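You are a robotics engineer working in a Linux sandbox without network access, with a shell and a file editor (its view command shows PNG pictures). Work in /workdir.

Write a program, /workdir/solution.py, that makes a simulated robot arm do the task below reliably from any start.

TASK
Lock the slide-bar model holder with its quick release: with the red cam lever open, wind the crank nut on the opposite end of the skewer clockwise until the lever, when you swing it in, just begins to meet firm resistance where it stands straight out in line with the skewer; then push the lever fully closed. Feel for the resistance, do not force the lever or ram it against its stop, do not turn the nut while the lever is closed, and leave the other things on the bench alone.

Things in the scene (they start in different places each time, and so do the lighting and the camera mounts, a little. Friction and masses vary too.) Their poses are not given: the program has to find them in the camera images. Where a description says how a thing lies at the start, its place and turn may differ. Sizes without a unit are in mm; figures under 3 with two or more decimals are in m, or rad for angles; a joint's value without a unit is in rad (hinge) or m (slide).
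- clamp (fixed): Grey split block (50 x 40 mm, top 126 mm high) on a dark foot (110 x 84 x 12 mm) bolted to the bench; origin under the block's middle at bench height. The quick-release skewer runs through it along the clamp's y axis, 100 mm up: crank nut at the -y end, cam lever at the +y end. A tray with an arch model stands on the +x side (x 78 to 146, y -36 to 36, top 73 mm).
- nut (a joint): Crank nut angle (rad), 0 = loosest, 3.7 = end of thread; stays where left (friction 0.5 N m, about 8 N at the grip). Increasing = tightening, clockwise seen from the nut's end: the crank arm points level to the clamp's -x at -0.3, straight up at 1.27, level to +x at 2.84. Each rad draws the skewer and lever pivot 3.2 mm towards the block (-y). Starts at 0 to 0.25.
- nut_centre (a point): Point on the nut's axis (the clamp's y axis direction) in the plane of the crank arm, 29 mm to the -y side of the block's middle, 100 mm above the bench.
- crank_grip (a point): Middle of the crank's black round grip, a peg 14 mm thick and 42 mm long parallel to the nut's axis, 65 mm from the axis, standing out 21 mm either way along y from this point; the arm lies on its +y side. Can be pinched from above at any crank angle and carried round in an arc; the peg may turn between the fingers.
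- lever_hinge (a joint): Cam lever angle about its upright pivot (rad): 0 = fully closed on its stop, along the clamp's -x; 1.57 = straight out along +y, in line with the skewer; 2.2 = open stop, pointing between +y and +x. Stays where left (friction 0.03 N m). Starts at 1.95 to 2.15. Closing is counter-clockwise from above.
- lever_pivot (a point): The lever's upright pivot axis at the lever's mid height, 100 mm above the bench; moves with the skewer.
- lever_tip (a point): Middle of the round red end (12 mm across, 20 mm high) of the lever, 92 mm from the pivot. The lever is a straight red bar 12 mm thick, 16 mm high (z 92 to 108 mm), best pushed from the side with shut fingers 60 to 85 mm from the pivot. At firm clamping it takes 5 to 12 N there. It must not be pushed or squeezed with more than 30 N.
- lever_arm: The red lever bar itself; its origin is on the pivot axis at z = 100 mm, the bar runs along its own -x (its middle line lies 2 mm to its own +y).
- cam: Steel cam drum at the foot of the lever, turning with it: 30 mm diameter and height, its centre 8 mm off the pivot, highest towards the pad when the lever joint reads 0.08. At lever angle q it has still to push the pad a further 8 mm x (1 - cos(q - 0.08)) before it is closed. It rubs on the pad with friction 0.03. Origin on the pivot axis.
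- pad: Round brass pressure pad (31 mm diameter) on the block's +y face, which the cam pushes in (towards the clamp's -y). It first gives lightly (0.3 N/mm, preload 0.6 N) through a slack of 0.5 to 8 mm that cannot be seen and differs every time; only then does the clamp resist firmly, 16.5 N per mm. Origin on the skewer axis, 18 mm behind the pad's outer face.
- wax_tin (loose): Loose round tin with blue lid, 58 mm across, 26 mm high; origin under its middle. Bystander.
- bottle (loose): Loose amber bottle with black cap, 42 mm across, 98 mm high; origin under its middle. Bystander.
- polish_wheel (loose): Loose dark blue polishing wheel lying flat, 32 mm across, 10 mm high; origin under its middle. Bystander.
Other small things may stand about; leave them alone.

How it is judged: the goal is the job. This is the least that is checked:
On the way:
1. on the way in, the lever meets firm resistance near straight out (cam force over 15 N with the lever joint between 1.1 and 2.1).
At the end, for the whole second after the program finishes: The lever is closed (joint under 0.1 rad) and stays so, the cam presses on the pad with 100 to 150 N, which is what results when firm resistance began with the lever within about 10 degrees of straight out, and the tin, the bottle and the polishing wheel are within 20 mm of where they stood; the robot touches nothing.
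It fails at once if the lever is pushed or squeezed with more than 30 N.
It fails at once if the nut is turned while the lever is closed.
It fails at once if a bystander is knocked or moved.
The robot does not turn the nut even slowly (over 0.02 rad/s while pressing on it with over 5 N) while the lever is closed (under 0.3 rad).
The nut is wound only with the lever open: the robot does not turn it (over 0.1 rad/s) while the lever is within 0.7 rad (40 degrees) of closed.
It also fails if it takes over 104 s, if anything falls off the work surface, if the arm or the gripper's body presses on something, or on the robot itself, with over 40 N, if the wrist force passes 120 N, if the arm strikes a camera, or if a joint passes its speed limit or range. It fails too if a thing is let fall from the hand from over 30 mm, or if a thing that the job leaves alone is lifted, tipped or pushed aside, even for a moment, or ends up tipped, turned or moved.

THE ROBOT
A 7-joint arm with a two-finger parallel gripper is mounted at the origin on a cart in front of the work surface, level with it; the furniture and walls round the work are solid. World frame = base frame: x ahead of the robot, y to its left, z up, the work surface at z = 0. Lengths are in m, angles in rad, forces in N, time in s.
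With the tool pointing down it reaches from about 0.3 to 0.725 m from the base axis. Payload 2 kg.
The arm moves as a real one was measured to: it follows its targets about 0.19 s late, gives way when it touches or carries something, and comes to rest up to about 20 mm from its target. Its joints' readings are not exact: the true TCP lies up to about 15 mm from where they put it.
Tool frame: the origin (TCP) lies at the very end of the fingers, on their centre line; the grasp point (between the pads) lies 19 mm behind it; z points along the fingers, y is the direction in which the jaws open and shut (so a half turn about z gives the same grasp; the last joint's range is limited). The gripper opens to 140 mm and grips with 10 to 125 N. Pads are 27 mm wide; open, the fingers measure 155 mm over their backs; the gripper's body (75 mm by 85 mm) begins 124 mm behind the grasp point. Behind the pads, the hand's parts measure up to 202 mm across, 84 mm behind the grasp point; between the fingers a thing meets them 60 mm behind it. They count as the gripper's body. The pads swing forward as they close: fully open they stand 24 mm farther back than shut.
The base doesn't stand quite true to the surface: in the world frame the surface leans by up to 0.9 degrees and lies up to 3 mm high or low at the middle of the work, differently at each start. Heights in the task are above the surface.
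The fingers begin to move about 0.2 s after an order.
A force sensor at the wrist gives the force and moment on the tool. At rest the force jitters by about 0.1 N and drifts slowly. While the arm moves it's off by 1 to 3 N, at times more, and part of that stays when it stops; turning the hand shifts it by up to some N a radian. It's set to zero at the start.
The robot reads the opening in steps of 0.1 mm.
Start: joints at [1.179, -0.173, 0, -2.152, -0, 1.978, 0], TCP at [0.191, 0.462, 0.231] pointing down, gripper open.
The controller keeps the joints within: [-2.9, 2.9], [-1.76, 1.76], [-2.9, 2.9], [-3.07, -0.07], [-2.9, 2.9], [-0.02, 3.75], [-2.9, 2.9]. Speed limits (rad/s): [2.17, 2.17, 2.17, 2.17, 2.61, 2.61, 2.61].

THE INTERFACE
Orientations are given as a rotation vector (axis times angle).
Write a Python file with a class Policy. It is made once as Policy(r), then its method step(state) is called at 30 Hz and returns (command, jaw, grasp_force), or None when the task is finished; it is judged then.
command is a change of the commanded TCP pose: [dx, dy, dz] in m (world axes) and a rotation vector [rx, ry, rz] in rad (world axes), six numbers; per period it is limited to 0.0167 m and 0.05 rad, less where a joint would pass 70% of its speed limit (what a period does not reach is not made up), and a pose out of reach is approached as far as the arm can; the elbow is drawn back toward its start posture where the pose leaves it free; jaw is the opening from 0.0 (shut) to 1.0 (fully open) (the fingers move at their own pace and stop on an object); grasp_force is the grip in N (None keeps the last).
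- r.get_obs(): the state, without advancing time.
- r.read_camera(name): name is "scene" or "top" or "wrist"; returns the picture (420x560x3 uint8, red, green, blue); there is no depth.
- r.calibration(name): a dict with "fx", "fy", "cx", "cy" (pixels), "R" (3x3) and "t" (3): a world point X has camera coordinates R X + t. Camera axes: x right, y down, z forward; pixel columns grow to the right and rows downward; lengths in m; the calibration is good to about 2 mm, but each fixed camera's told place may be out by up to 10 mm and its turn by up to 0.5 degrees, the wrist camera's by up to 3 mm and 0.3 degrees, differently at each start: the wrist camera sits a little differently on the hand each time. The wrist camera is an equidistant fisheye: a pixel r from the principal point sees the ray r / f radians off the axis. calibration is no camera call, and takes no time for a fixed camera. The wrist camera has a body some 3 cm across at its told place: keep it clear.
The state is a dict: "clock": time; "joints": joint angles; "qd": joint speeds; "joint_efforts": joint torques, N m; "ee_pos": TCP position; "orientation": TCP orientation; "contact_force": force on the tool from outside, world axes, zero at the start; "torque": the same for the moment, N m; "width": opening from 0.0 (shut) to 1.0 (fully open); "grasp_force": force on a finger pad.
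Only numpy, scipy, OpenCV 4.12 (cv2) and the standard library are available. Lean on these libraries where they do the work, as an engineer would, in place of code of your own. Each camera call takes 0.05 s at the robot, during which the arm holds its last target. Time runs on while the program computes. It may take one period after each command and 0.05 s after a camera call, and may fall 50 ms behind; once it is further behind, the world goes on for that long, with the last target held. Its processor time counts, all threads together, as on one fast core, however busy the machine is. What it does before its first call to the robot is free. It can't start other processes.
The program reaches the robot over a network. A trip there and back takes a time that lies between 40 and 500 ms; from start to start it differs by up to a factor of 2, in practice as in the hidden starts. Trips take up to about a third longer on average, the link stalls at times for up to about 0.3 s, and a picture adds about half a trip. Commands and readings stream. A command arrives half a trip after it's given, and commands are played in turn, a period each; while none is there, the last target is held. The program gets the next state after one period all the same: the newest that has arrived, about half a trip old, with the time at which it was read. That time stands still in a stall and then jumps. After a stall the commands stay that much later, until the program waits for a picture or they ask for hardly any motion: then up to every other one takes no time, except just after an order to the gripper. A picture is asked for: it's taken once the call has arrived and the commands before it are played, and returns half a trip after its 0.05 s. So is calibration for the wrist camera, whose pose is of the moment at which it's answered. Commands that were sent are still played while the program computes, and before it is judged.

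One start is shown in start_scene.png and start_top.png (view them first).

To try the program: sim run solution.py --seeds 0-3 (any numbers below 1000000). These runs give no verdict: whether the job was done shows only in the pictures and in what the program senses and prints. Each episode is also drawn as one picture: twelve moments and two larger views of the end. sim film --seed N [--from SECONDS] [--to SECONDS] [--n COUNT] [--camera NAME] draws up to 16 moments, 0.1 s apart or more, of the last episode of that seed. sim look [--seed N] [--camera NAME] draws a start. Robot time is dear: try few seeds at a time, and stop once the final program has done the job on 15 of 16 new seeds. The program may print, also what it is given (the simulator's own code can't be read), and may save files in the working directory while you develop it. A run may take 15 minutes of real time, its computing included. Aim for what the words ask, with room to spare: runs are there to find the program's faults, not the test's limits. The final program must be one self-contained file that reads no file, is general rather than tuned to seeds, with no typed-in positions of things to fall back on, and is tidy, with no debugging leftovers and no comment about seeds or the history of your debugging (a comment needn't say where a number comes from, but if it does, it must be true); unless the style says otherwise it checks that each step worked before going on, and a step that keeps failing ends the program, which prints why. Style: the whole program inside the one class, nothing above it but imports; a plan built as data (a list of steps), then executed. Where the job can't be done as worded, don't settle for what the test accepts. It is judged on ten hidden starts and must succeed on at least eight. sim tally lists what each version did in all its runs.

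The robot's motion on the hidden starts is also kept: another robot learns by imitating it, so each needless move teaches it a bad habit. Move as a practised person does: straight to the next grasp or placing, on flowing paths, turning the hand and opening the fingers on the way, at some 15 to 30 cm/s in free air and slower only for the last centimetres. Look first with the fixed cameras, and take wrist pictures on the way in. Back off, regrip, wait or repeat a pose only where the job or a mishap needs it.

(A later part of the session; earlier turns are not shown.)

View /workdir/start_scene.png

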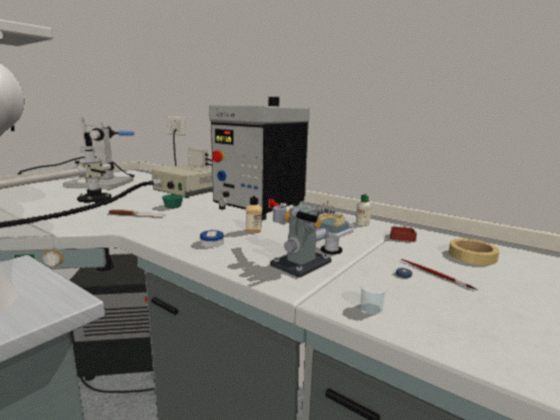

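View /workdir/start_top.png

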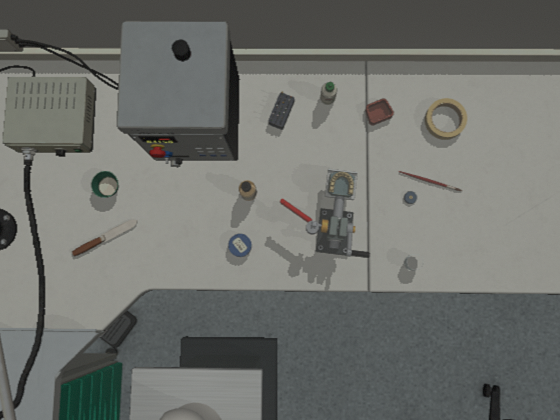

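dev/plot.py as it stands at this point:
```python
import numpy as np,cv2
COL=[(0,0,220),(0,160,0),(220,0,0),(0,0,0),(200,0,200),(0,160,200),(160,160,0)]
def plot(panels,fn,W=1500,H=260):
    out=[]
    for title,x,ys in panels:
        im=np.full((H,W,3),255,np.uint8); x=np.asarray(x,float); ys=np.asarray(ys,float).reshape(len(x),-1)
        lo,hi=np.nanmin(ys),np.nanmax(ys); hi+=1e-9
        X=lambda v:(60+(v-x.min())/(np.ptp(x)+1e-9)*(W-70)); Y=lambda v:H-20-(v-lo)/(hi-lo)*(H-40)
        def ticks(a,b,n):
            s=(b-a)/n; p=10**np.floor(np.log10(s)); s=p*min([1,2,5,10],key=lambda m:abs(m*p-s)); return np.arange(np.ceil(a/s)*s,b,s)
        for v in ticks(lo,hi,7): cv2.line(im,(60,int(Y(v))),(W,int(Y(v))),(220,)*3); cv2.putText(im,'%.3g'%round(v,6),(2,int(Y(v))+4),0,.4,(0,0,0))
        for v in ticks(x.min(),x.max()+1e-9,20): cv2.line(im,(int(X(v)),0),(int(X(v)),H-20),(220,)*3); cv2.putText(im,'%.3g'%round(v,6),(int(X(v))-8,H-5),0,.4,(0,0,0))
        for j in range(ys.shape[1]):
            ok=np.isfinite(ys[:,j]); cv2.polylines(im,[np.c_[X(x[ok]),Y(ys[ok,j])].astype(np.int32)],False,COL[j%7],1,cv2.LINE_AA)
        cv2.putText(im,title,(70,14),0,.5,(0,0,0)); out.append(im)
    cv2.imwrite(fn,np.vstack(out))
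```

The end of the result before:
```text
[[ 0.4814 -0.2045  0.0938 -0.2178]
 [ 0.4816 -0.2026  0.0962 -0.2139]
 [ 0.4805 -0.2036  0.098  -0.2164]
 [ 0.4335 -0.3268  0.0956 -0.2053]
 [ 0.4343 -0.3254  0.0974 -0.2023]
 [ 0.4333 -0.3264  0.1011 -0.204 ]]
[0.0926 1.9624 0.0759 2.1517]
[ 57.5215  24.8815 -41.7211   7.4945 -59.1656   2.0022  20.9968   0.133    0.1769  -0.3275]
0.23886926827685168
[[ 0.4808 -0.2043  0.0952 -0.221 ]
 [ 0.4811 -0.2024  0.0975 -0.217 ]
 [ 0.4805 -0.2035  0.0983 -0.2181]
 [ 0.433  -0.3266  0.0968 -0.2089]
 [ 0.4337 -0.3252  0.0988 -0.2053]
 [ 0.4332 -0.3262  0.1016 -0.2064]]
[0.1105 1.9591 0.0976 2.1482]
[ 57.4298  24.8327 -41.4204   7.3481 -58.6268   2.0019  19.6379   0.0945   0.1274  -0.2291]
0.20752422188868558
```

```bash
cd /workdir; cat > solution.py <<'E'
from collections import deque

import cv2
import numpy as np
from scipy.interpolate import BSpline
from scipy.ndimage import map_coordinates
from scipy.optimize import brentq, least_squares
from scipy.spatial.transform import Rotation


class Policy:
    """Locks the quick release: wind the nut, feel the lever, correct the nut, close the lever.

    Lengths are in m. "Local" points are in the clamp's axes, measured from the point of the
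    skewer axis in the middle of the block. The hand keeps one heading throughout (jaws across
    the crank grip, wrist camera on the lever's side), which also keeps the force sensor's
    offset steady.
    """

    class Failed(Exception):
        """A step did not work."""

    DT = 1 / 30
    TIME_LIMIT = 98.0
    TRIES = 3
    MAX_ROUNDS = 4

    # The mechanism.
    AXIS_HEIGHT = 0.100
    BLOCK_TOP = 0.026
    CRANK_RADIUS = 0.065
    CRANK_LEVEL = -0.3              # nut angle at which the crank points to the clamp's -x
    NUT_RANGE = (0.1, 3.6)
    PITCH = 0.0032                  # skewer travel per rad of the nut
    PEG_RADIUS = 0.007
    PEG_Y = (-0.0773, -0.0380)      # the part of the crank grip that shows
    CAP_Y = -0.041                  # brass end of the nut
    PAD_Y = (0.025, 0.038)
    PIVOT_Y = 0.0565                # with the nut at 0
    LEVER_LENGTH = 0.092
    LEVER_OFFSET = 0.002
    LEVER_HALF = 0.006
    LEVER_FRICTION = 0.03
    CAM_RADIUS = 0.015
    CAM_THROW = 0.008
    CAM_PEAK = 0.08
    CAM_FRICTION = 0.03
    FIRM_STIFFNESS = 16500.0
    SLACK = (0.0005, 0.008)
    STRAIGHT = np.pi / 2

    # The hand.
    JAW_SPAN = 0.140
    FINGER_HALF = (0.0135, 0.0075)  # shut fingertips, along the tool's x and y
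    SENSOR_BACK = 0.24
    OPEN_WIDTH = 0.044
    GRIP_FORCE = 25.0
    GRIP_Y = -0.062
    GRIP_DEPTH = 0.024              # fingertips below the peg's axis
    PUSH_RADIUS = 0.076
    PUSH_DEPTH = 0.014              # fingertips below the lever's middle

    # Feeling the lever.
    FEEL_SPEED = 0.55               # rad/s
    FEEL_TORQUE = 0.20              # N m about the pivot that counts as firm resistance
    FEEL_UNTIL = 0.90               # a trial swing goes no further in, so the lever stays open
    ONSET_TOLERANCE = 0.08
    PUSH_LIMIT = 17.0               # N

    def __init__(self, r):
        self.r = r
        self.state = r.get_obs()
        self.origin, self.heading = None, None      # the clamp's pose
        self.nut, self.lever = 0.12, 2.05
        self.nut_goal = self.nut_for_slack(np.mean(self.SLACK))
        self.rounds = 0
        self.jaw = self.state["width"]
        self.ref = self.state["ee_pos"].copy()      # where the TCP should be
        self.trim = np.zeros(3)                     # added to ref against the arm's friction
        self.sent = self.ref.copy()
        self.sent_turn = self.hand()
        x_axis = self.sent_turn.apply([1, 0, 0])
        self.yaw = np.arctan2(x_axis[1], x_axis[0])
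        self.trail = deque([self.ref] * 20, maxlen=20)
        self.fresh = True
        self.mount = None

        self.plan = [
            (self.find_clamp,),
            (self.reach_clamp,),
            (self.look, "first"),
            *self.setting_round(),
            (self.close_lever,),
            (self.withdraw,),
            (self.confirm_closed,),
        ]
        self.program = self.execute()

    def setting_round(self):
        return [(self.grip_crank,), (self.wind,), (self.release_crank,),
                (self.reach_lever,), (self.feel_lever,)]

    # ------------------------------------------------------------------ execution

    def step(self, state):
        self.fresh = state["clock"] > self.state["clock"]
        self.state = state
        if state["clock"] > self.TIME_LIMIT:
            print("Stopped: out of time.")
            return None
        command = next(self.program, None)
        return None if command is None else (command, self.jaw, self.GRIP_FORCE)

    def execute(self):
        """Run the plan. A step may return further steps, which are done next."""
        while self.plan:
            action, *args = self.plan.pop(0)
            for _ in range(self.TRIES):
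                try:
                    self.plan[:0] = (yield from action(*args)) or []
                    break
                except self.Failed as failure:
                    reason = f"{action.__name__}: {failure}"
                    print(reason)
            else:
                print(f"Stopped, a step keeps failing. {reason}")
                return
        print("The quick release is locked.")

    # ------------------------------------------------------------------ steps

    def find_clamp(self):
        yield from ()
        calibration = self.r.calibration("top")
        self.locate(self.r.read_camera("top"), dict(calibration, fisheye=False))

    def reach_clamp(self):
        """Swing round the base to above the crank, turning the hand and narrowing the jaws."""
        wrist = self.r.calibration("wrist")
        turn = self.hand().as_matrix()
        self.mount = dict(wrist, R=wrist["R"] @ turn, t=wrist["R"] @ self.state["ee_pos"] + wrist["t"], fisheye=True)
        goal = self.above_crank()
        middle = (self.ref + goal) / 2
        middle[:2] *= np.linalg.norm(goal[:2]) / np.linalg.norm(middle[:2]) * 1.1
        middle[2] = self.ref[2] + 0.08
        self.jaw = self.OPEN_WIDTH / self.JAW_SPAN
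        yield from self.travel([middle, goal + [0, 0, 0.08], goal], 0.30)

    def look(self, which):
        yield from self.slow_down()
        picture, camera = self.wrist_view()
        if which == "first":
            self.locate(picture, camera)
        else:
            self.track(picture, camera, True)

    def grip_crank(self):
        goal = self.grip_point(self.nut)
        yield from self.travel([goal + [0, 0, 0.035], goal], 0.10)
        yield from self.slow_down()
        self.jaw = 0.0
        for _ in range(60):
            yield self.command(self.ref, correct=False)
            if self.state["grasp_force"] > 0.5 * self.GRIP_FORCE:
                break
        if not self.holding_peg():
            raise self.Failed("missed the crank grip")

    def wind(self):
        centre = self.state["ee_pos"] - self.axes().apply(self.crank(self.nut))
        self.ref, self.trim = self.state["ee_pos"].copy(), self.sent - self.state["ee_pos"]
        angle, speed = self.nut, 0.0
        sense = np.sign(self.nut_goal - self.nut)
        for _ in range(300):
            x, _, z = self.axes().inv().apply(self.state["ee_pos"] - centre)
            self.nut = np.arctan2(x, z) + np.pi / 2 + self.CRANK_LEVEL
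            left = sense * (self.nut_goal - self.nut)
            if left < 0.04:
                break
            speed = min(speed + 4.0 * self.DT, np.clip(1.8 * left, 0.25, 1.3))
            angle += sense * speed * self.DT
            yield self.command(centre + self.axes().apply(self.crank(angle)), correct=False)
        self.centre = centre

    def release_crank(self):
        yield from self.travel([self.state["ee_pos"] - self.trim], 0.1, correct=False)
        self.ref, self.trim = self.sent.copy(), np.zeros(3)
        x, _, z = self.axes().inv().apply(self.state["ee_pos"] - self.centre)
        self.nut = np.arctan2(x, z) + np.pi / 2 + self.CRANK_LEVEL
        self.jaw = self.OPEN_WIDTH / self.JAW_SPAN
        for _ in range(60):
            yield self.command(self.ref, correct=False)
            if self.state["width"] * self.JAW_SPAN > 2 * self.PEG_RADIUS + 0.008:
                return
        raise self.Failed("the fingers did not open")

    def reach_lever(self):
        """Hop over the block to the open side of the lever, shutting the fingers on the way."""
        self.bearing = self.finger_bearing(self.lever + 0.30)
        goal = self.push_point(self.bearing)
        top = self.clear_height() + 0.01
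        lift, over = np.r_[self.ref[:2], top], np.r_[goal[:2], top]
        yield from self.travel([lift, (lift + over) / 2, over, goal], 0.16, jaw=(0.35, 0.0))

    def feel_lever(self):
        self.rounds += 1
        self.speed = 0.0
        samples, quiet = [], []
        while True:
            yield self.swing(self.FEEL_SPEED)
            if not self.fresh:
                continue
            angle = self.pushed_angle()
            if angle > self.lever + 0.06 or not quiet:
                quiet.append(self.wrench())
                self.zero = np.mean(quiet[-10:], axis=0)
            samples.append((angle, self.lever_torque()))
            if np.mean([s[1] for s in samples[-4:]]) > self.FEEL_TORQUE + 0.05 or angle < self.FEEL_UNTIL:
                break
        onset = self.fit_onset(*np.transpose(samples))
        print(f"Nut at {self.nut:.2f} rad: firm resistance begins with the lever at {onset:.2f} rad.")
        if abs(onset - self.STRAIGHT) < self.ONSET_TOLERANCE:
            return []
        self.nut_goal = self.nut + (self.to_go(self.STRAIGHT) - self.to_go(onset)) / self.PITCH
        self.lever = onset
        return [(self.return_to_crank,), (self.look, "again"), *self.setting_round()]

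    def return_to_crank(self):
        """Let the cam ease the lever back against the finger, then hop back to the crank."""
        eased = self.push_point(self.finger_bearing(self.lever + 0.2))
        goal = self.above_crank()
        top = max(self.clear_height() + 0.01, goal[2])
        way = [(self.ref + eased) / 2, eased, eased + [0, 0, 0.02], np.r_[eased[:2], top], np.r_[goal[:2], top + 0.01], goal]
        yield from self.travel(way, 0.14, jaw=(0.45, self.OPEN_WIDTH / self.JAW_SPAN))

    def close_lever(self):
        extra = deque(maxlen=3)
        for _ in range(400):
            angle = self.pushed_angle()
            yield self.swing(np.clip(1.5 * angle, 0.13, 0.85))
            extra.append(self.lever_torque() - self.cam_torque(max(angle, 0.0), self.STRAIGHT))
            if angle < 0.12 and np.mean(extra) > 0.15 or angle < -0.1:
                return

    def withdraw(self):
        away = self.push_point(self.finger_bearing(0.2))
        yield from self.travel([away, away + [0, 0, 0.05], self.world([-0.05, 0.0, 0.09])], 0.14, jaw=(0.5, 0.5))

    def confirm_closed(self):
        yield from self.slow_down()
        self.lever = 0.0
        self.track(*self.wrist_view(), False)

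    # ------------------------------------------------------------------ the mechanism

    def axes(self):
        return Rotation.from_euler("z", self.heading)

    def world(self, local):
        return self.origin + self.axes().apply(local)

    def crank(self, nut):
        """The peg's offset from the skewer axis."""
        angle = nut - self.CRANK_LEVEL
        return self.CRANK_RADIUS * np.array([-np.cos(angle), 0.0, np.sin(angle)])

    def pivot(self, nut):
        return np.array([0.0, self.PIVOT_Y - self.PITCH * nut, 0.0])

    def grip_point(self, nut):
        return self.world(self.crank(nut) + [0, self.GRIP_Y, -self.GRIP_DEPTH])

    def clear_height(self):
        """Fingertip height that passes over the block and the crank."""
        return self.origin[2] + max(self.BLOCK_TOP, self.crank(self.nut)[2] + 0.010) + 0.025

    def above_crank(self):
        return np.r_[self.grip_point(self.nut)[:2], self.clear_height() + 0.01]

    def push_point(self, bearing):
        along = np.array([-np.cos(bearing), np.sin(bearing), 0.0])
        return self.world(self.pivot(self.nut) + self.PUSH_RADIUS * along - [0, 0, self.PUSH_DEPTH])

    def standoff(self, lever):
        """Distance of the shut fingers' centre line from the lever's axis when they touch the bar."""
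        return (self.LEVER_OFFSET + self.LEVER_HALF
                + self.FINGER_HALF[0] * abs(np.cos(lever)) + self.FINGER_HALF[1] * abs(np.sin(lever)))

    def finger_bearing(self, lever):
        """Bearing of the fingers from the pivot when they touch the lever at this angle."""
        return lever + np.arcsin(self.standoff(lever) / self.PUSH_RADIUS)

    def pushed_angle(self):
        """The lever angle that the fingers' present place allows at most."""
        x, y, _ = self.axes().inv().apply(self.finger() - self.origin) - self.pivot(self.nut)
        bearing = np.arctan2(x, y) + np.pi / 2
        return brentq(lambda q: x * np.sin(q) + y * np.cos(q) - self.standoff(q), bearing - 1.2, bearing)

    def to_go(self, lever):
        """How much further the cam pushes the pad from this lever angle to its peak."""
        return self.CAM_THROW * (1 - np.cos(lever - self.CAM_PEAK))

    def pad_travel(self, nut, lever):
        reach = self.CAM_RADIUS + self.CAM_THROW - self.to_go(lever)
        return self.PAD_Y[1] - (self.pivot(nut)[1] - reach)

    def nut_for_slack(self, slack):
        """The nut angle that takes up this slack with the lever straight out."""
        return (slack - self.pad_travel(0.0, self.STRAIGHT)) / self.PITCH

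    def cam_torque(self, lever, onset):
        """Torque that closes the lever if firm resistance begins at the angle onset."""
        travel = self.pad_travel(self.nut, np.maximum(lever, onset))
        force = (np.where(travel > 0, 0.6 + 300.0 * travel, 0.0)
                 + self.FIRM_STIFFNESS * np.maximum(self.to_go(onset) - self.to_go(lever), 0.0))
        turn = lever - self.CAM_PEAK
        arm = self.CAM_THROW * np.sin(turn) + self.CAM_FRICTION * (self.CAM_RADIUS + self.CAM_THROW * np.cos(turn))
        return self.LEVER_FRICTION + force * arm

    def fit_onset(self, angles, torques):
        """The onset angle whose cam torque best matches a swing."""
        onsets = np.arange(0.6, 2.3, 0.005)[:, None]
        touching = angles < np.maximum(self.lever, onsets - 0.01)
        misfit = torques - touching * self.cam_torque(angles, onsets)
        return onsets[np.argmin((misfit ** 2).sum(axis=1)), 0]

    # ------------------------------------------------------------------ senses

    def hand(self):
        return Rotation.from_rotvec(self.state["orientation"])

    def finger(self):
        """The point of the fingers' centre line at the lever's height."""
        return self.state["ee_pos"] + self.hand().apply([0, 0, -self.PUSH_DEPTH])

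    def wrench(self):
        return np.r_[self.state["contact_force"], self.state["torque"]]

    def lever_torque(self):
        """Torque about the pivot with which the fingers close the lever."""
        load = self.wrench() - self.zero
        arm = self.finger() - self.world(self.pivot(self.nut))
        return -(np.cross(arm, load[:3])[2] + load[5])

    def holding_peg(self):
        return abs(self.state["width"] * self.JAW_SPAN - 2 * self.PEG_RADIUS) < 0.005

    # ------------------------------------------------------------------ motion

    def command(self, ref, correct=True):
        """One period's command towards ref; the trim learns the arm's offset from its recent path."""
        self.ref = ref
        self.trail.append(ref)
        if correct and self.fresh:
            errors = np.array(self.trail)[:-7] - self.state["ee_pos"]
            error = errors[np.argmin(np.linalg.norm(errors, axis=1))]
            self.trim = np.clip(self.trim + 2.0 * self.DT * np.clip(error, -0.008, 0.008), -0.02, 0.02)
        move = self.limited(ref + self.trim - self.sent, 0.016)
        wanted = Rotation.from_euler("xz", [np.pi, self.yaw])
        turn = self.limited((wanted * self.sent_turn.inv()).as_rotvec(), 0.045)
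        self.sent = self.sent + move
        self.sent_turn = Rotation.from_rotvec(turn) * self.sent_turn
        return np.r_[move, turn]

    @staticmethod
    def limited(vector, size):
        return vector * min(1.0, size / (np.linalg.norm(vector) + 1e-12))

    def travel(self, way, speed, jaw=None, correct=True):
        """Follow a spline that rounds off the way points. jaw is (share of the way, opening)."""
        points = np.vstack([self.ref, *way])
        degree = min(2, len(way))
        knots = np.r_[[0] * degree, np.linspace(0, 1, len(points) - degree + 1), [1] * degree]
        path = BSpline(knots, points, degree)(np.linspace(0, 1, 200))
        along = np.r_[0, np.cumsum(np.linalg.norm(np.diff(path, axis=0), axis=1))]
        ramp = 0.25 + speed
        count = int((along[-1] / speed + ramp) / self.DT) + 1
        times = (np.arange(count) + 0.5) * self.DT
        pace = np.sin(np.pi / 2 * np.minimum(np.minimum(times, times[::-1]) / ramp, 1.0)) ** 2
        start_yaw, end_yaw = self.yaw, self.heading - np.pi / 2
        for share in np.cumsum(pace) / pace.sum():
            self.yaw = start_yaw + share * (end_yaw - start_yaw)
            if jaw and share > jaw[0]:
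                self.jaw = jaw[1]
            yield self.command(np.array([np.interp(share * along[-1], along, c) for c in path.T]), correct)

    def slow_down(self):
        """Let the arm catch up with its target."""
        before = self.state
        for tick in range(40):
            yield self.command(self.ref)
            if self.fresh:
                speed = np.linalg.norm(self.state["ee_pos"] - before["ee_pos"]) / (self.state["clock"] - before["clock"] + 1e-9)
                before = self.state
                if tick > 3 and speed < 0.015 and np.linalg.norm(self.state["ee_pos"] - self.ref) < 0.012:
                    return

    def swing(self, speed):
        """One period's command that carries the fingers round the pivot, towards closed."""
        self.speed = min(self.speed + 2.5 * self.DT, speed)
        self.bearing -= self.speed * self.DT
        return self.command(self.push_point(self.bearing))

    # ------------------------------------------------------------------ vision

    def wrist_view(self):
        picture = self.r.read_camera("wrist")
        self.state = self.r.get_obs()
        rotation = self.mount["R"] @ self.hand().as_matrix().T
        return picture, dict(self.mount, R=rotation, t=self.mount["t"] - rotation @ self.state["ee_pos"])

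    @staticmethod
    def project(camera, points):
        seen = points @ camera["R"].T + camera["t"]
        off_axis = np.linalg.norm(seen[:, :2], axis=1) + 1e-12
        scale = np.arctan2(off_axis, seen[:, 2]) / off_axis if camera["fisheye"] else 1 / seen[:, 2]
        return seen[:, :2] * scale[:, None] * [camera["fx"], camera["fy"]] + [camera["cx"], camera["cy"]]

    @staticmethod
    def on_plane(camera, pixels, height):
        flat = (pixels - [camera["cx"], camera["cy"]]) / [camera["fx"], camera["fy"]]
        radius = np.linalg.norm(flat, axis=1) + 1e-12
        depth = radius / np.tan(radius) if camera["fisheye"] else np.ones(len(flat))
        rays = np.c_[flat, depth] @ camera["R"]
        eye = -camera["R"].T @ camera["t"]
        return eye + rays * ((height - eye[2]) / rays[:, 2])[:, None]

    @staticmethod
    def channels(picture):
        """For each modelled part, an image in which it is brighter than its surroundings."""
        smooth = cv2.GaussianBlur(picture.astype(np.float32), (0, 0), 0.6)
        red, green, blue = cv2.split(smooth)
        redness = (red - green) / (red + green + 10)
        brass = (red - blue) / (red + blue + 10)
        dark = -0.5 * np.log(smooth.mean(axis=2) + 15)
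        return dict(bar=redness, knob=redness, pad=brass, cap=brass, peg=dark)

    def blobs(self, mask, camera, lengths, widths):
        """Centre and long axis, on the skewer's plane, of the mask's blobs of the given size."""
        count, labels, stats, _ = cv2.connectedComponentsWithStats(mask.astype(np.uint8))
        for label in range(1, count):
            left, top, width, height, area = stats[label]
            if 20 < area < 4000:
                rows, columns = np.nonzero(labels[top:top + height, left:left + width] == label)
                points = self.on_plane(camera, np.c_[columns + left, rows + top], self.AXIS_HEIGHT)[:, :2]
                spread, directions = np.linalg.eigh(np.cov(points.T))
                across, along = np.sqrt(12 * np.abs(spread))
                if lengths[0] < along < lengths[1] and widths[0] < across < widths[1]:
                    yield points.mean(axis=0), directions[:, 1]

    def model(self, pose, camera):
        """Pixels of the rims of the coloured parts; pose is x, y, z, heading, nut, lever."""
        nut, lever = pose[4:]
        angles = np.linspace(0, 2 * np.pi, 24, endpoint=False)
        cos, sin, nil = np.cos(angles), np.sin(angles), np.zeros(24)

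        def rims(ring, axis, ends):
            return np.vstack([ring + end * np.eye(3)[axis] for end in ends])

        ring = np.c_[cos, nil, sin]
        bar = rims(np.c_[nil, self.LEVER_HALF * cos, 0.008 * sin], 0, (-0.025, -self.LEVER_LENGTH))
        knob = rims(self.LEVER_HALF * np.c_[cos, sin, nil] - [self.LEVER_LENGTH, 0, 0], 2, (-0.01, 0.01))
        swung = Rotation.from_euler("z", -lever).apply(np.vstack([bar, knob]) + [0, self.LEVER_OFFSET, 0])
        local = np.vstack([swung + self.pivot(nut),
                           rims(0.0155 * ring, 1, self.PAD_Y),
                           rims(0.0073 * ring, 1, (self.CAP_Y, self.CAP_Y + 0.003)),
                           rims(self.PEG_RADIUS * ring + self.crank(nut), 1, self.PEG_Y)])
        pixels = self.project(camera, pose[:3] + Rotation.from_euler("z", pose[3]).apply(local))
        return dict(zip(("bar", "knob", "pad", "cap", "peg"), np.split(pixels, 5)))

    def outlines(self, pose, camera, parts):
        """For each part, outward normals at points of its free outline, and weights that give
        these points from the model's pixels."""
        model = self.model(pose, camera)
        outward, backward = (self.limited(model[a].mean(axis=0) - model[b].mean(axis=0), 1.0)
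                             for a, b in (("knob", "bar"), ("cap", "pad")))
        result = {}
        for part in parts:
            pixels = model[part]
            hull = cv2.convexHull(pixels.astype(np.float32), returnPoints=False)[:, 0]
            hull = np.r_[hull, hull[0]]
            sides = np.diff(pixels[hull], axis=0)
            along = np.r_[0, np.cumsum(np.linalg.norm(sides, axis=1))]
            places = np.arange(0, along[-1], 1.5)
            side = np.searchsorted(along, places, "right") - 1
            share = ((places - along[side]) / np.diff(along)[side])[:, None]
            identity = np.eye(len(pixels))
            weights = identity[hull[side]] * (1 - share) + identity[hull[side + 1]] * share
            normals = sides[side] @ [[0, -1], [1, 0]] / np.diff(along)[side, None]
            free = {"bar": np.abs(normals @ outward) < 0.15, "knob": normals @ outward > 0.3,
                    "cap": normals @ backward > 0.5}.get(part, np.ones(len(side), bool))
            result[part] = weights[free], normals[free], weights[free] @ pixels
        return result

    @staticmethod
    def contrast(image, points, normals, gap):
        """How much brighter the image is just inside the points than just outside."""
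        inside, outside = (map_coordinates(image, np.moveaxis(points + s * normals, -1, 0)[::-1], order=1, mode="nearest")
                           for s in (-gap, gap))
        return inside - outside

    def scan(self, pose, index, values, part, images, camera):
        """The pose with the value of one parameter that best puts a part on its picture."""
        best, best_score = pose, -np.inf
        for value in values:
            trial = pose.copy()
            trial[index] = value
            _, normals, points = self.outlines(trial, camera, [part])[part]
            score = np.minimum(self.contrast(images[part], points, normals, 3.0), 0.3).mean()
            if score > best_score:
                best, best_score = trial, score
        return best

    def refine(self, pose, spread, parts, images, camera, reaches):
        """Pull the model's outlines on to the picture's edges. Returns the pose and, for each
        part, the share of its outline that lies on an edge."""
        prior = pose.copy()
        for reach in reaches:
            edges = []
            for part, (weights, normals, points) in self.outlines(pose, camera, parts).items():
                tried = points[:, None] + np.arange(-reach, reach + 0.1, 0.25)[:, None] * normals[:, None]
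                strength = self.contrast(images[part], tried, normals[:, None], 0.75)
                found = tried[np.arange(len(tried)), strength.argmax(axis=1)]
                edges.append((part, weights, normals * (strength.max(axis=1) > 0.06)[:, None], found))

            def gaps(trial):
                model = self.model(trial, camera)
                return [((weights @ model[part] - found) * normals).sum(axis=1) for part, weights, normals, found in edges]

            pose = least_squares(lambda trial: np.concatenate([*gaps(trial), (trial - prior) / spread]), pose,
                                 x_scale=spread, loss="soft_l1", f_scale=0.5, max_nfev=6).x
        return pose, {edge[0]: np.mean((np.abs(gap) < 1.2) & edge[2].any(axis=1)) for edge, gap in zip(edges, gaps(pose))}

    def locate(self, picture, camera):
        """Find the clamp afresh from its red lever, the brass pad beside it and the black peg."""
        images = self.channels(picture)
        pads = list(self.blobs((images["pad"] > 0.27) & (images["bar"] < 0.26), camera, (0.020, 0.042), (0.008, 0.024)))
        spread = np.array([0.01, 0.01, 0.008 if camera["fisheye"] else 0.001, 0.1, 0.08, 0.2])
        fits = []
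        for bar, axis in self.blobs(images["bar"] > 0.28, camera, (0.06, 0.11), (0.006, 0.022)):
            for pad, _ in pads:
                if not 0.06 < np.linalg.norm(bar - pad) < 0.095:
                    continue
                outward = axis * np.sign(axis @ (bar - pad))
                skewer = bar - 0.055 * outward - pad
                rough = np.arctan2(-skewer[0], skewer[1])
                headings = rough + np.arange(-0.3, 0.3, 0.03) if self.heading is None else self.heading + np.arange(-0.09, 0.1, 0.03)
                origins = pad - np.mean(self.PAD_Y) * np.c_[-np.sin(headings), np.cos(headings)]
                levers = (np.pi + headings - np.arctan2(outward[1], outward[0])) % (2 * np.pi)
                index = [0, 1, 3, 5]
                pose = np.array([0, 0, self.AXIS_HEIGHT, 0, self.nut, 0])
                pose = self.scan(pose, index, np.c_[origins, headings, levers], "peg", images, camera)
                reaches = (7, 4, 2.5, 2) if camera["fisheye"] else (2.5, 1.5)
                fits.append(self.refine(pose, spread, list(images), images, camera, reaches))
        if not fits:
            raise self.Failed("no red lever beside a brass pad in the picture")
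        pose, match = max(fits, key=lambda fit: sum(fit[1].values()))
        if min(match["bar"], match["pad"], match["peg"]) < 0.5:
            raise self.Failed("the clamp's outline does not match the picture")
        self.origin, (self.heading, self.nut, self.lever) = pose[:3], pose[3:]

    def track(self, picture, camera, with_crank):
        """Measure the lever angle, and the nut angle if asked, on the clamp already located."""
        images = self.channels(picture)
        pose = np.r_[self.origin, self.heading, self.nut, self.lever]
        pose = self.scan(pose, 5, self.lever + np.arange(-0.2, 0.6, 0.04), "bar", images, camera)
        parts = ["bar", "knob"]
        if with_crank:
            pose = self.scan(pose, 4, self.nut + np.arange(-0.3, 0.3, 0.04), "peg", images, camera)
            parts += ["peg", "cap"]
        spread = np.array([0.0005, 0.0005, 0.0003, 0.002, 0.03, 0.1])
        pose, match = self.refine(pose, spread, parts, images, camera, (4, 2.5, 2))
        print('track', pose, match)
        self.lever = pose[5]
E
cat > dev/t1.py <<'E'
import sys,pickle,glob,time,numpy as np; sys.path.insert(0,'.')
from solution import Policy
np.set_printoptions(precision=4,suppress=True,linewidth=150)
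class R:
    def __init__(s,st): s.st=st
    def get_obs(s): return s.st
for f,g in zip(sorted(glob.glob('data/grab*'))[::-1],sorted(glob.glob('data/surv*'))):
    d=pickle.load(open(f,'rb')); p=Policy(R(d['st'])); t=time.time()
    ref=p.refine
    def rr(*a):
        o=ref(*a); print(a[0],'->',*o); return o
    p.refine=rr
    p.locate(d['top'],dict(d['top_cal'],fisheye=False)); print(time.time()-t,p.nut_goal)
    log,pics=pickle.load(open(g,'rb'))
    for j in(0,1):
        t=time.time(); p.locate(pics[j][0],dict(pics[j][1],fisheye=True)); print(time.time()-t)
        from scipy.spatial.transform import Rotation as Ro
        st=pics[j][3];c=pics[j][1];Rt=Ro.from_rotvec(st['orientation']).as_matrix();print('mount',Rt.T@(-c['R'].T@c['t']-st['ee_pos']),(c['R']@Rt)[2])
E
OMP_NUM_THREADS=1 python3 dev/t1.py
```

```text
[ 0.4407 -0.3129  0.1    -0.2101  0.12    2.1353] -> [ 0.4396 -0.313   0.0998 -0.2473  0.2187  2.1003] {'bar': np.float64(1.0), 'knob': np.float64(1.0), 'pad': np.float64(1.0), 'cap': np.float64(1.0), 'peg': np.float64(1.0)}
0.04758501052856445 2.2220882650770677
[ 0.5547 -0.0534  0.1    -0.3373  0.2187  4.9809] -> [ 0.5587 -0.0575  0.0934 -0.3372  0.0881  4.9809] {'bar': np.float64(0.0), 'knob': np.float64(0.0), 'pad': np.float64(0.16666666666666666), 'cap': np.float64(0.0), 'peg': np.float64(0.2608695652173913)}
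[ 0.4783 -0.2039  0.1    -0.2773  0.2187  1.8993] -> [ 0.4805 -0.2043  0.0971 -0.219   0.1082  1.9529] {'bar': np.float64(0.948051948051948), 'knob': np.float64(1.0), 'pad': np.float64(1.0), 'cap': np.float64(1.0), 'peg': np.float64(1.0)}
0.10726523399353027
mount [-0.0817  0.0254 -0.2236] [0.2421 0.0004 0.9703]
[ 0.4808 -0.2027  0.1    -0.219   0.1082  1.951 ] -> [ 0.4809 -0.2025  0.0991 -0.2127  0.1021  1.9553] {'bar': np.float64(0.7752808988764045), 'knob': np.float64(0.9375), 'pad': np.float64(1.0), 'cap': np.float64(1.0), 'peg': np.float64(0.9620253164556962)}
0.05549216270446777
mount [-0.0817  0.0254 -0.2236] [0.2421 0.0004 0.9703]
[ 0.4753 -0.1792  0.1    -0.2126  0.12    1.9595] -> [ 0.4733 -0.1787  0.0998 -0.2692  0.2932  1.8893] {'bar': np.float64(1.0), 'knob': np.float64(1.0), 'pad': np.float64(1.0), 'cap': np.float64(0.8), 'peg': np.float64(1.0)}
0.03827238082885742 2.2220882650770677
[ 0.4295 -0.3259  0.1    -0.2992  0.2932  2.0515] -> [ 0.4329 -0.3267  0.0986 -0.1997  0.0753  2.1491] {'bar': np.float64(1.0), 'knob': np.float64(1.0), 'pad': np.float64(1.0), 'cap': np.float64(1.0), 'peg': np.float64(1.0)}
0.051343441009521484
mount [-0.0817  0.0254 -0.2236] [0.2421 0.0004 0.9703]
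[ 0.4337 -0.3254  0.1    -0.1997  0.0753  2.1467] -> [ 0.4336 -0.3252  0.1005 -0.1951  0.075   2.1523] {'bar': np.float64(1.0), 'knob': np.float64(0.9444444444444444), 'pad': np.float64(0.9846153846153847), 'cap': np.float64(1.0), 'peg': np.float64(0.9629629629629629)}
0.05126380920410156
mount [-0.0817  0.0254 -0.2236] [0.2421 0.0004 0.9703]
```

```bash
cd /workdir; python3 - <<'E'
import re
s=open('solution.py').read()
s=s.replace('''spread = np.array([0.01, 0.01, 0.008 if camera["fisheye"] else 0.001, 0.1, 0.08, 0.2])''','''spread = np.array([0.01, 0.01, 0.005, 0.1, 0.05, 0.2] if camera["fisheye"] else [0.01, 0.01, 0.0005, 0.1, 0.005, 0.2])''')
s=s.replace('''        goal = self.above_crank()
        middle =''','''        goal = self.above_crank() + [0, 0, 0.015]
        middle =''')
s=s.replace('''        self.jaw = self.OPEN_WIDTH / self.JAW_SPAN
        yield from self.travel([middle''','''        self.jaw = 0.6
        yield from self.travel([middle''')
s=s.replace('''        goal = self.grip_point(self.nut)
        yield from''','''        goal = self.grip_point(self.nut)
        self.jaw = self.OPEN_WIDTH / self.JAW_SPAN
        yield from''')
open('solution.py','w').write(s)
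E
cat > dev/wrap.py <<'E'

import pickle, time, functools
_Base = Policy
class _R:
    def __init__(s, r, o): s.r=r; s.o=o
    def get_obs(s): return s.r.get_obs()
    def calibration(s,n):
        c=s.r.calibration(n); s.o.cals[n]=c; return c
    def read_camera(s,n):
        im=s.r.read_camera(n); s.o.pics.append(dict(name=n,im=im,st=s.r.get_obs(),prior=(s.o.origin,s.o.heading,s.o.nut,s.o.lever),tag=s.o.tag,mount=s.o.mount)); return im
class Policy(_Base):
    def __init__(s, r):
        s.log=[]; s.pics=[]; s.cals={}; s.tag=''; s.fits=[]
        super().__init__(_R(r,s))
    def refine(s,*a):
        o=super().refine(*a); s.fits.append((len(s.pics)-1,a[4],o)); return o
    def step(s, st):
        try: o=super().step(st)
        except Exception:
            import traceback; traceback.print_exc(); o=None
        g=s.program.gi_yieldfrom
        if g is not None: s.tag=g.__name__
        d=dict(st,sent=s.sent,ref=s.ref,trim=s.trim,tag=s.tag,nut=s.nut,lever=s.lever,jaw=s.jaw,origin=s.origin,heading=s.heading,q=np.nan,tau=np.nan)
        if s.tag in('feel_lever','close_lever','withdraw','return_to_crank') and getattr(s,'zero',None) is not None:
            try: d.update(q=s.pushed_angle(),tau=s.lever_torque(),zero=s.zero)
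            except Exception: pass
        s.log.append(d)
        if o is None:
            fn='/workdir/data/run_%d.pkl'%time.time_ns(); print(fn)
            pickle.dump((s.log,s.pics,s.cals,s.fits),open(fn,'wb'))
        return o
E
cat > dev/run.sh <<'E'
cd /workdir; cat solution.py dev/wrap.py > dev/logged.py; sim run dev/logged.py --seeds $1
E
cat > dev/c.py <<'E'
import pickle,glob,sys; sys.path.insert(0,'dev')
from plot import *
from scipy.spatial.transform import Rotation as Ro
f=sys.argv[1] if len(sys.argv)>1 else sorted(glob.glob('data/run*'))[-1]
log,pics,cals,fits=pickle.load(open(f,'rb'))
last=None
for l in log:
    if l['tag']!=last: print('%.2f %s nut %.2f lever %.2f'%(l['clock'],l['tag'],l['nut'],l['lever'])); last=l['tag']
log=[l for l in log if l['clock']>3.5]
g=lambda k:np.array([l[k] for l in log]); t=g('clock')
A=Ro.from_euler('z',log[-1]['heading']).inv(); o=log[-1]['origin']
e=A.apply(g('ee_pos')-o)*1e3
plot([('local pos, ref',t,np.clip(np.c_[e,A.apply(g('ref')-o)*1e3],-150,150)),('sent-ee',t,np.clip(A.apply(g('sent')-g('ee_pos'))*1e3,-40,40)),('trim',t,A.apply(g('trim'))*1e3),('F',t,A.apply(g('contact_force'))),('M',t,A.apply(g('torque'))),('width,grip',t,np.c_[g('width')*140,g('grasp_force'),g('jaw')*140]),('q nut tau*4',t,np.c_[g('q'),g('nut'),4*g('tau')])],'m.png',W=1800,H=250)
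E
bash dev/run.sh 0; python3 dev/c.py
```

View /workdir/m.png

```text
seed 0: ran (20.73 s, 0.05 s of it while the program computed)
  peaks (forces smoothed over 0.04 s; joint_speed as a share of its limit): {'wrist_N': 22.59, 'joint_speed': 0.23}
  printed:
    Nut at 2.51 rad: firm resistance begins with the lever at 1.51 rad.
    track [ 0.43300927 -0.32588183  0.10001221 -0.19871213  2.51118378  0.01002675] {'bar': np.float64(1.0), 'knob': np.float64(1.0)}
    The quick release is locked.
    /workdir/data/run_1799226180209565228.pkl
seed 0 drawn, picture: /workdir/pics/film_5_0.png
1 run
0.00 reach_clamp nut 0.12 lever 2.13
4.15 look nut 0.12 lever 2.13
4.62 grip_crank nut 0.07 lever 2.15
6.93 wind nut 0.07 lever 2.15
9.37 release_crank nut 2.20 lever 2.15
10.53 reach_lever nut 2.51 lever 2.15
12.43 feel_lever nut 2.51 lever 2.15
15.37 close_lever nut 2.51 lever 2.15
17.00 withdraw nut 2.51 lever 2.15
18.63 confirm_closed nut 2.51 lever 2.15
```

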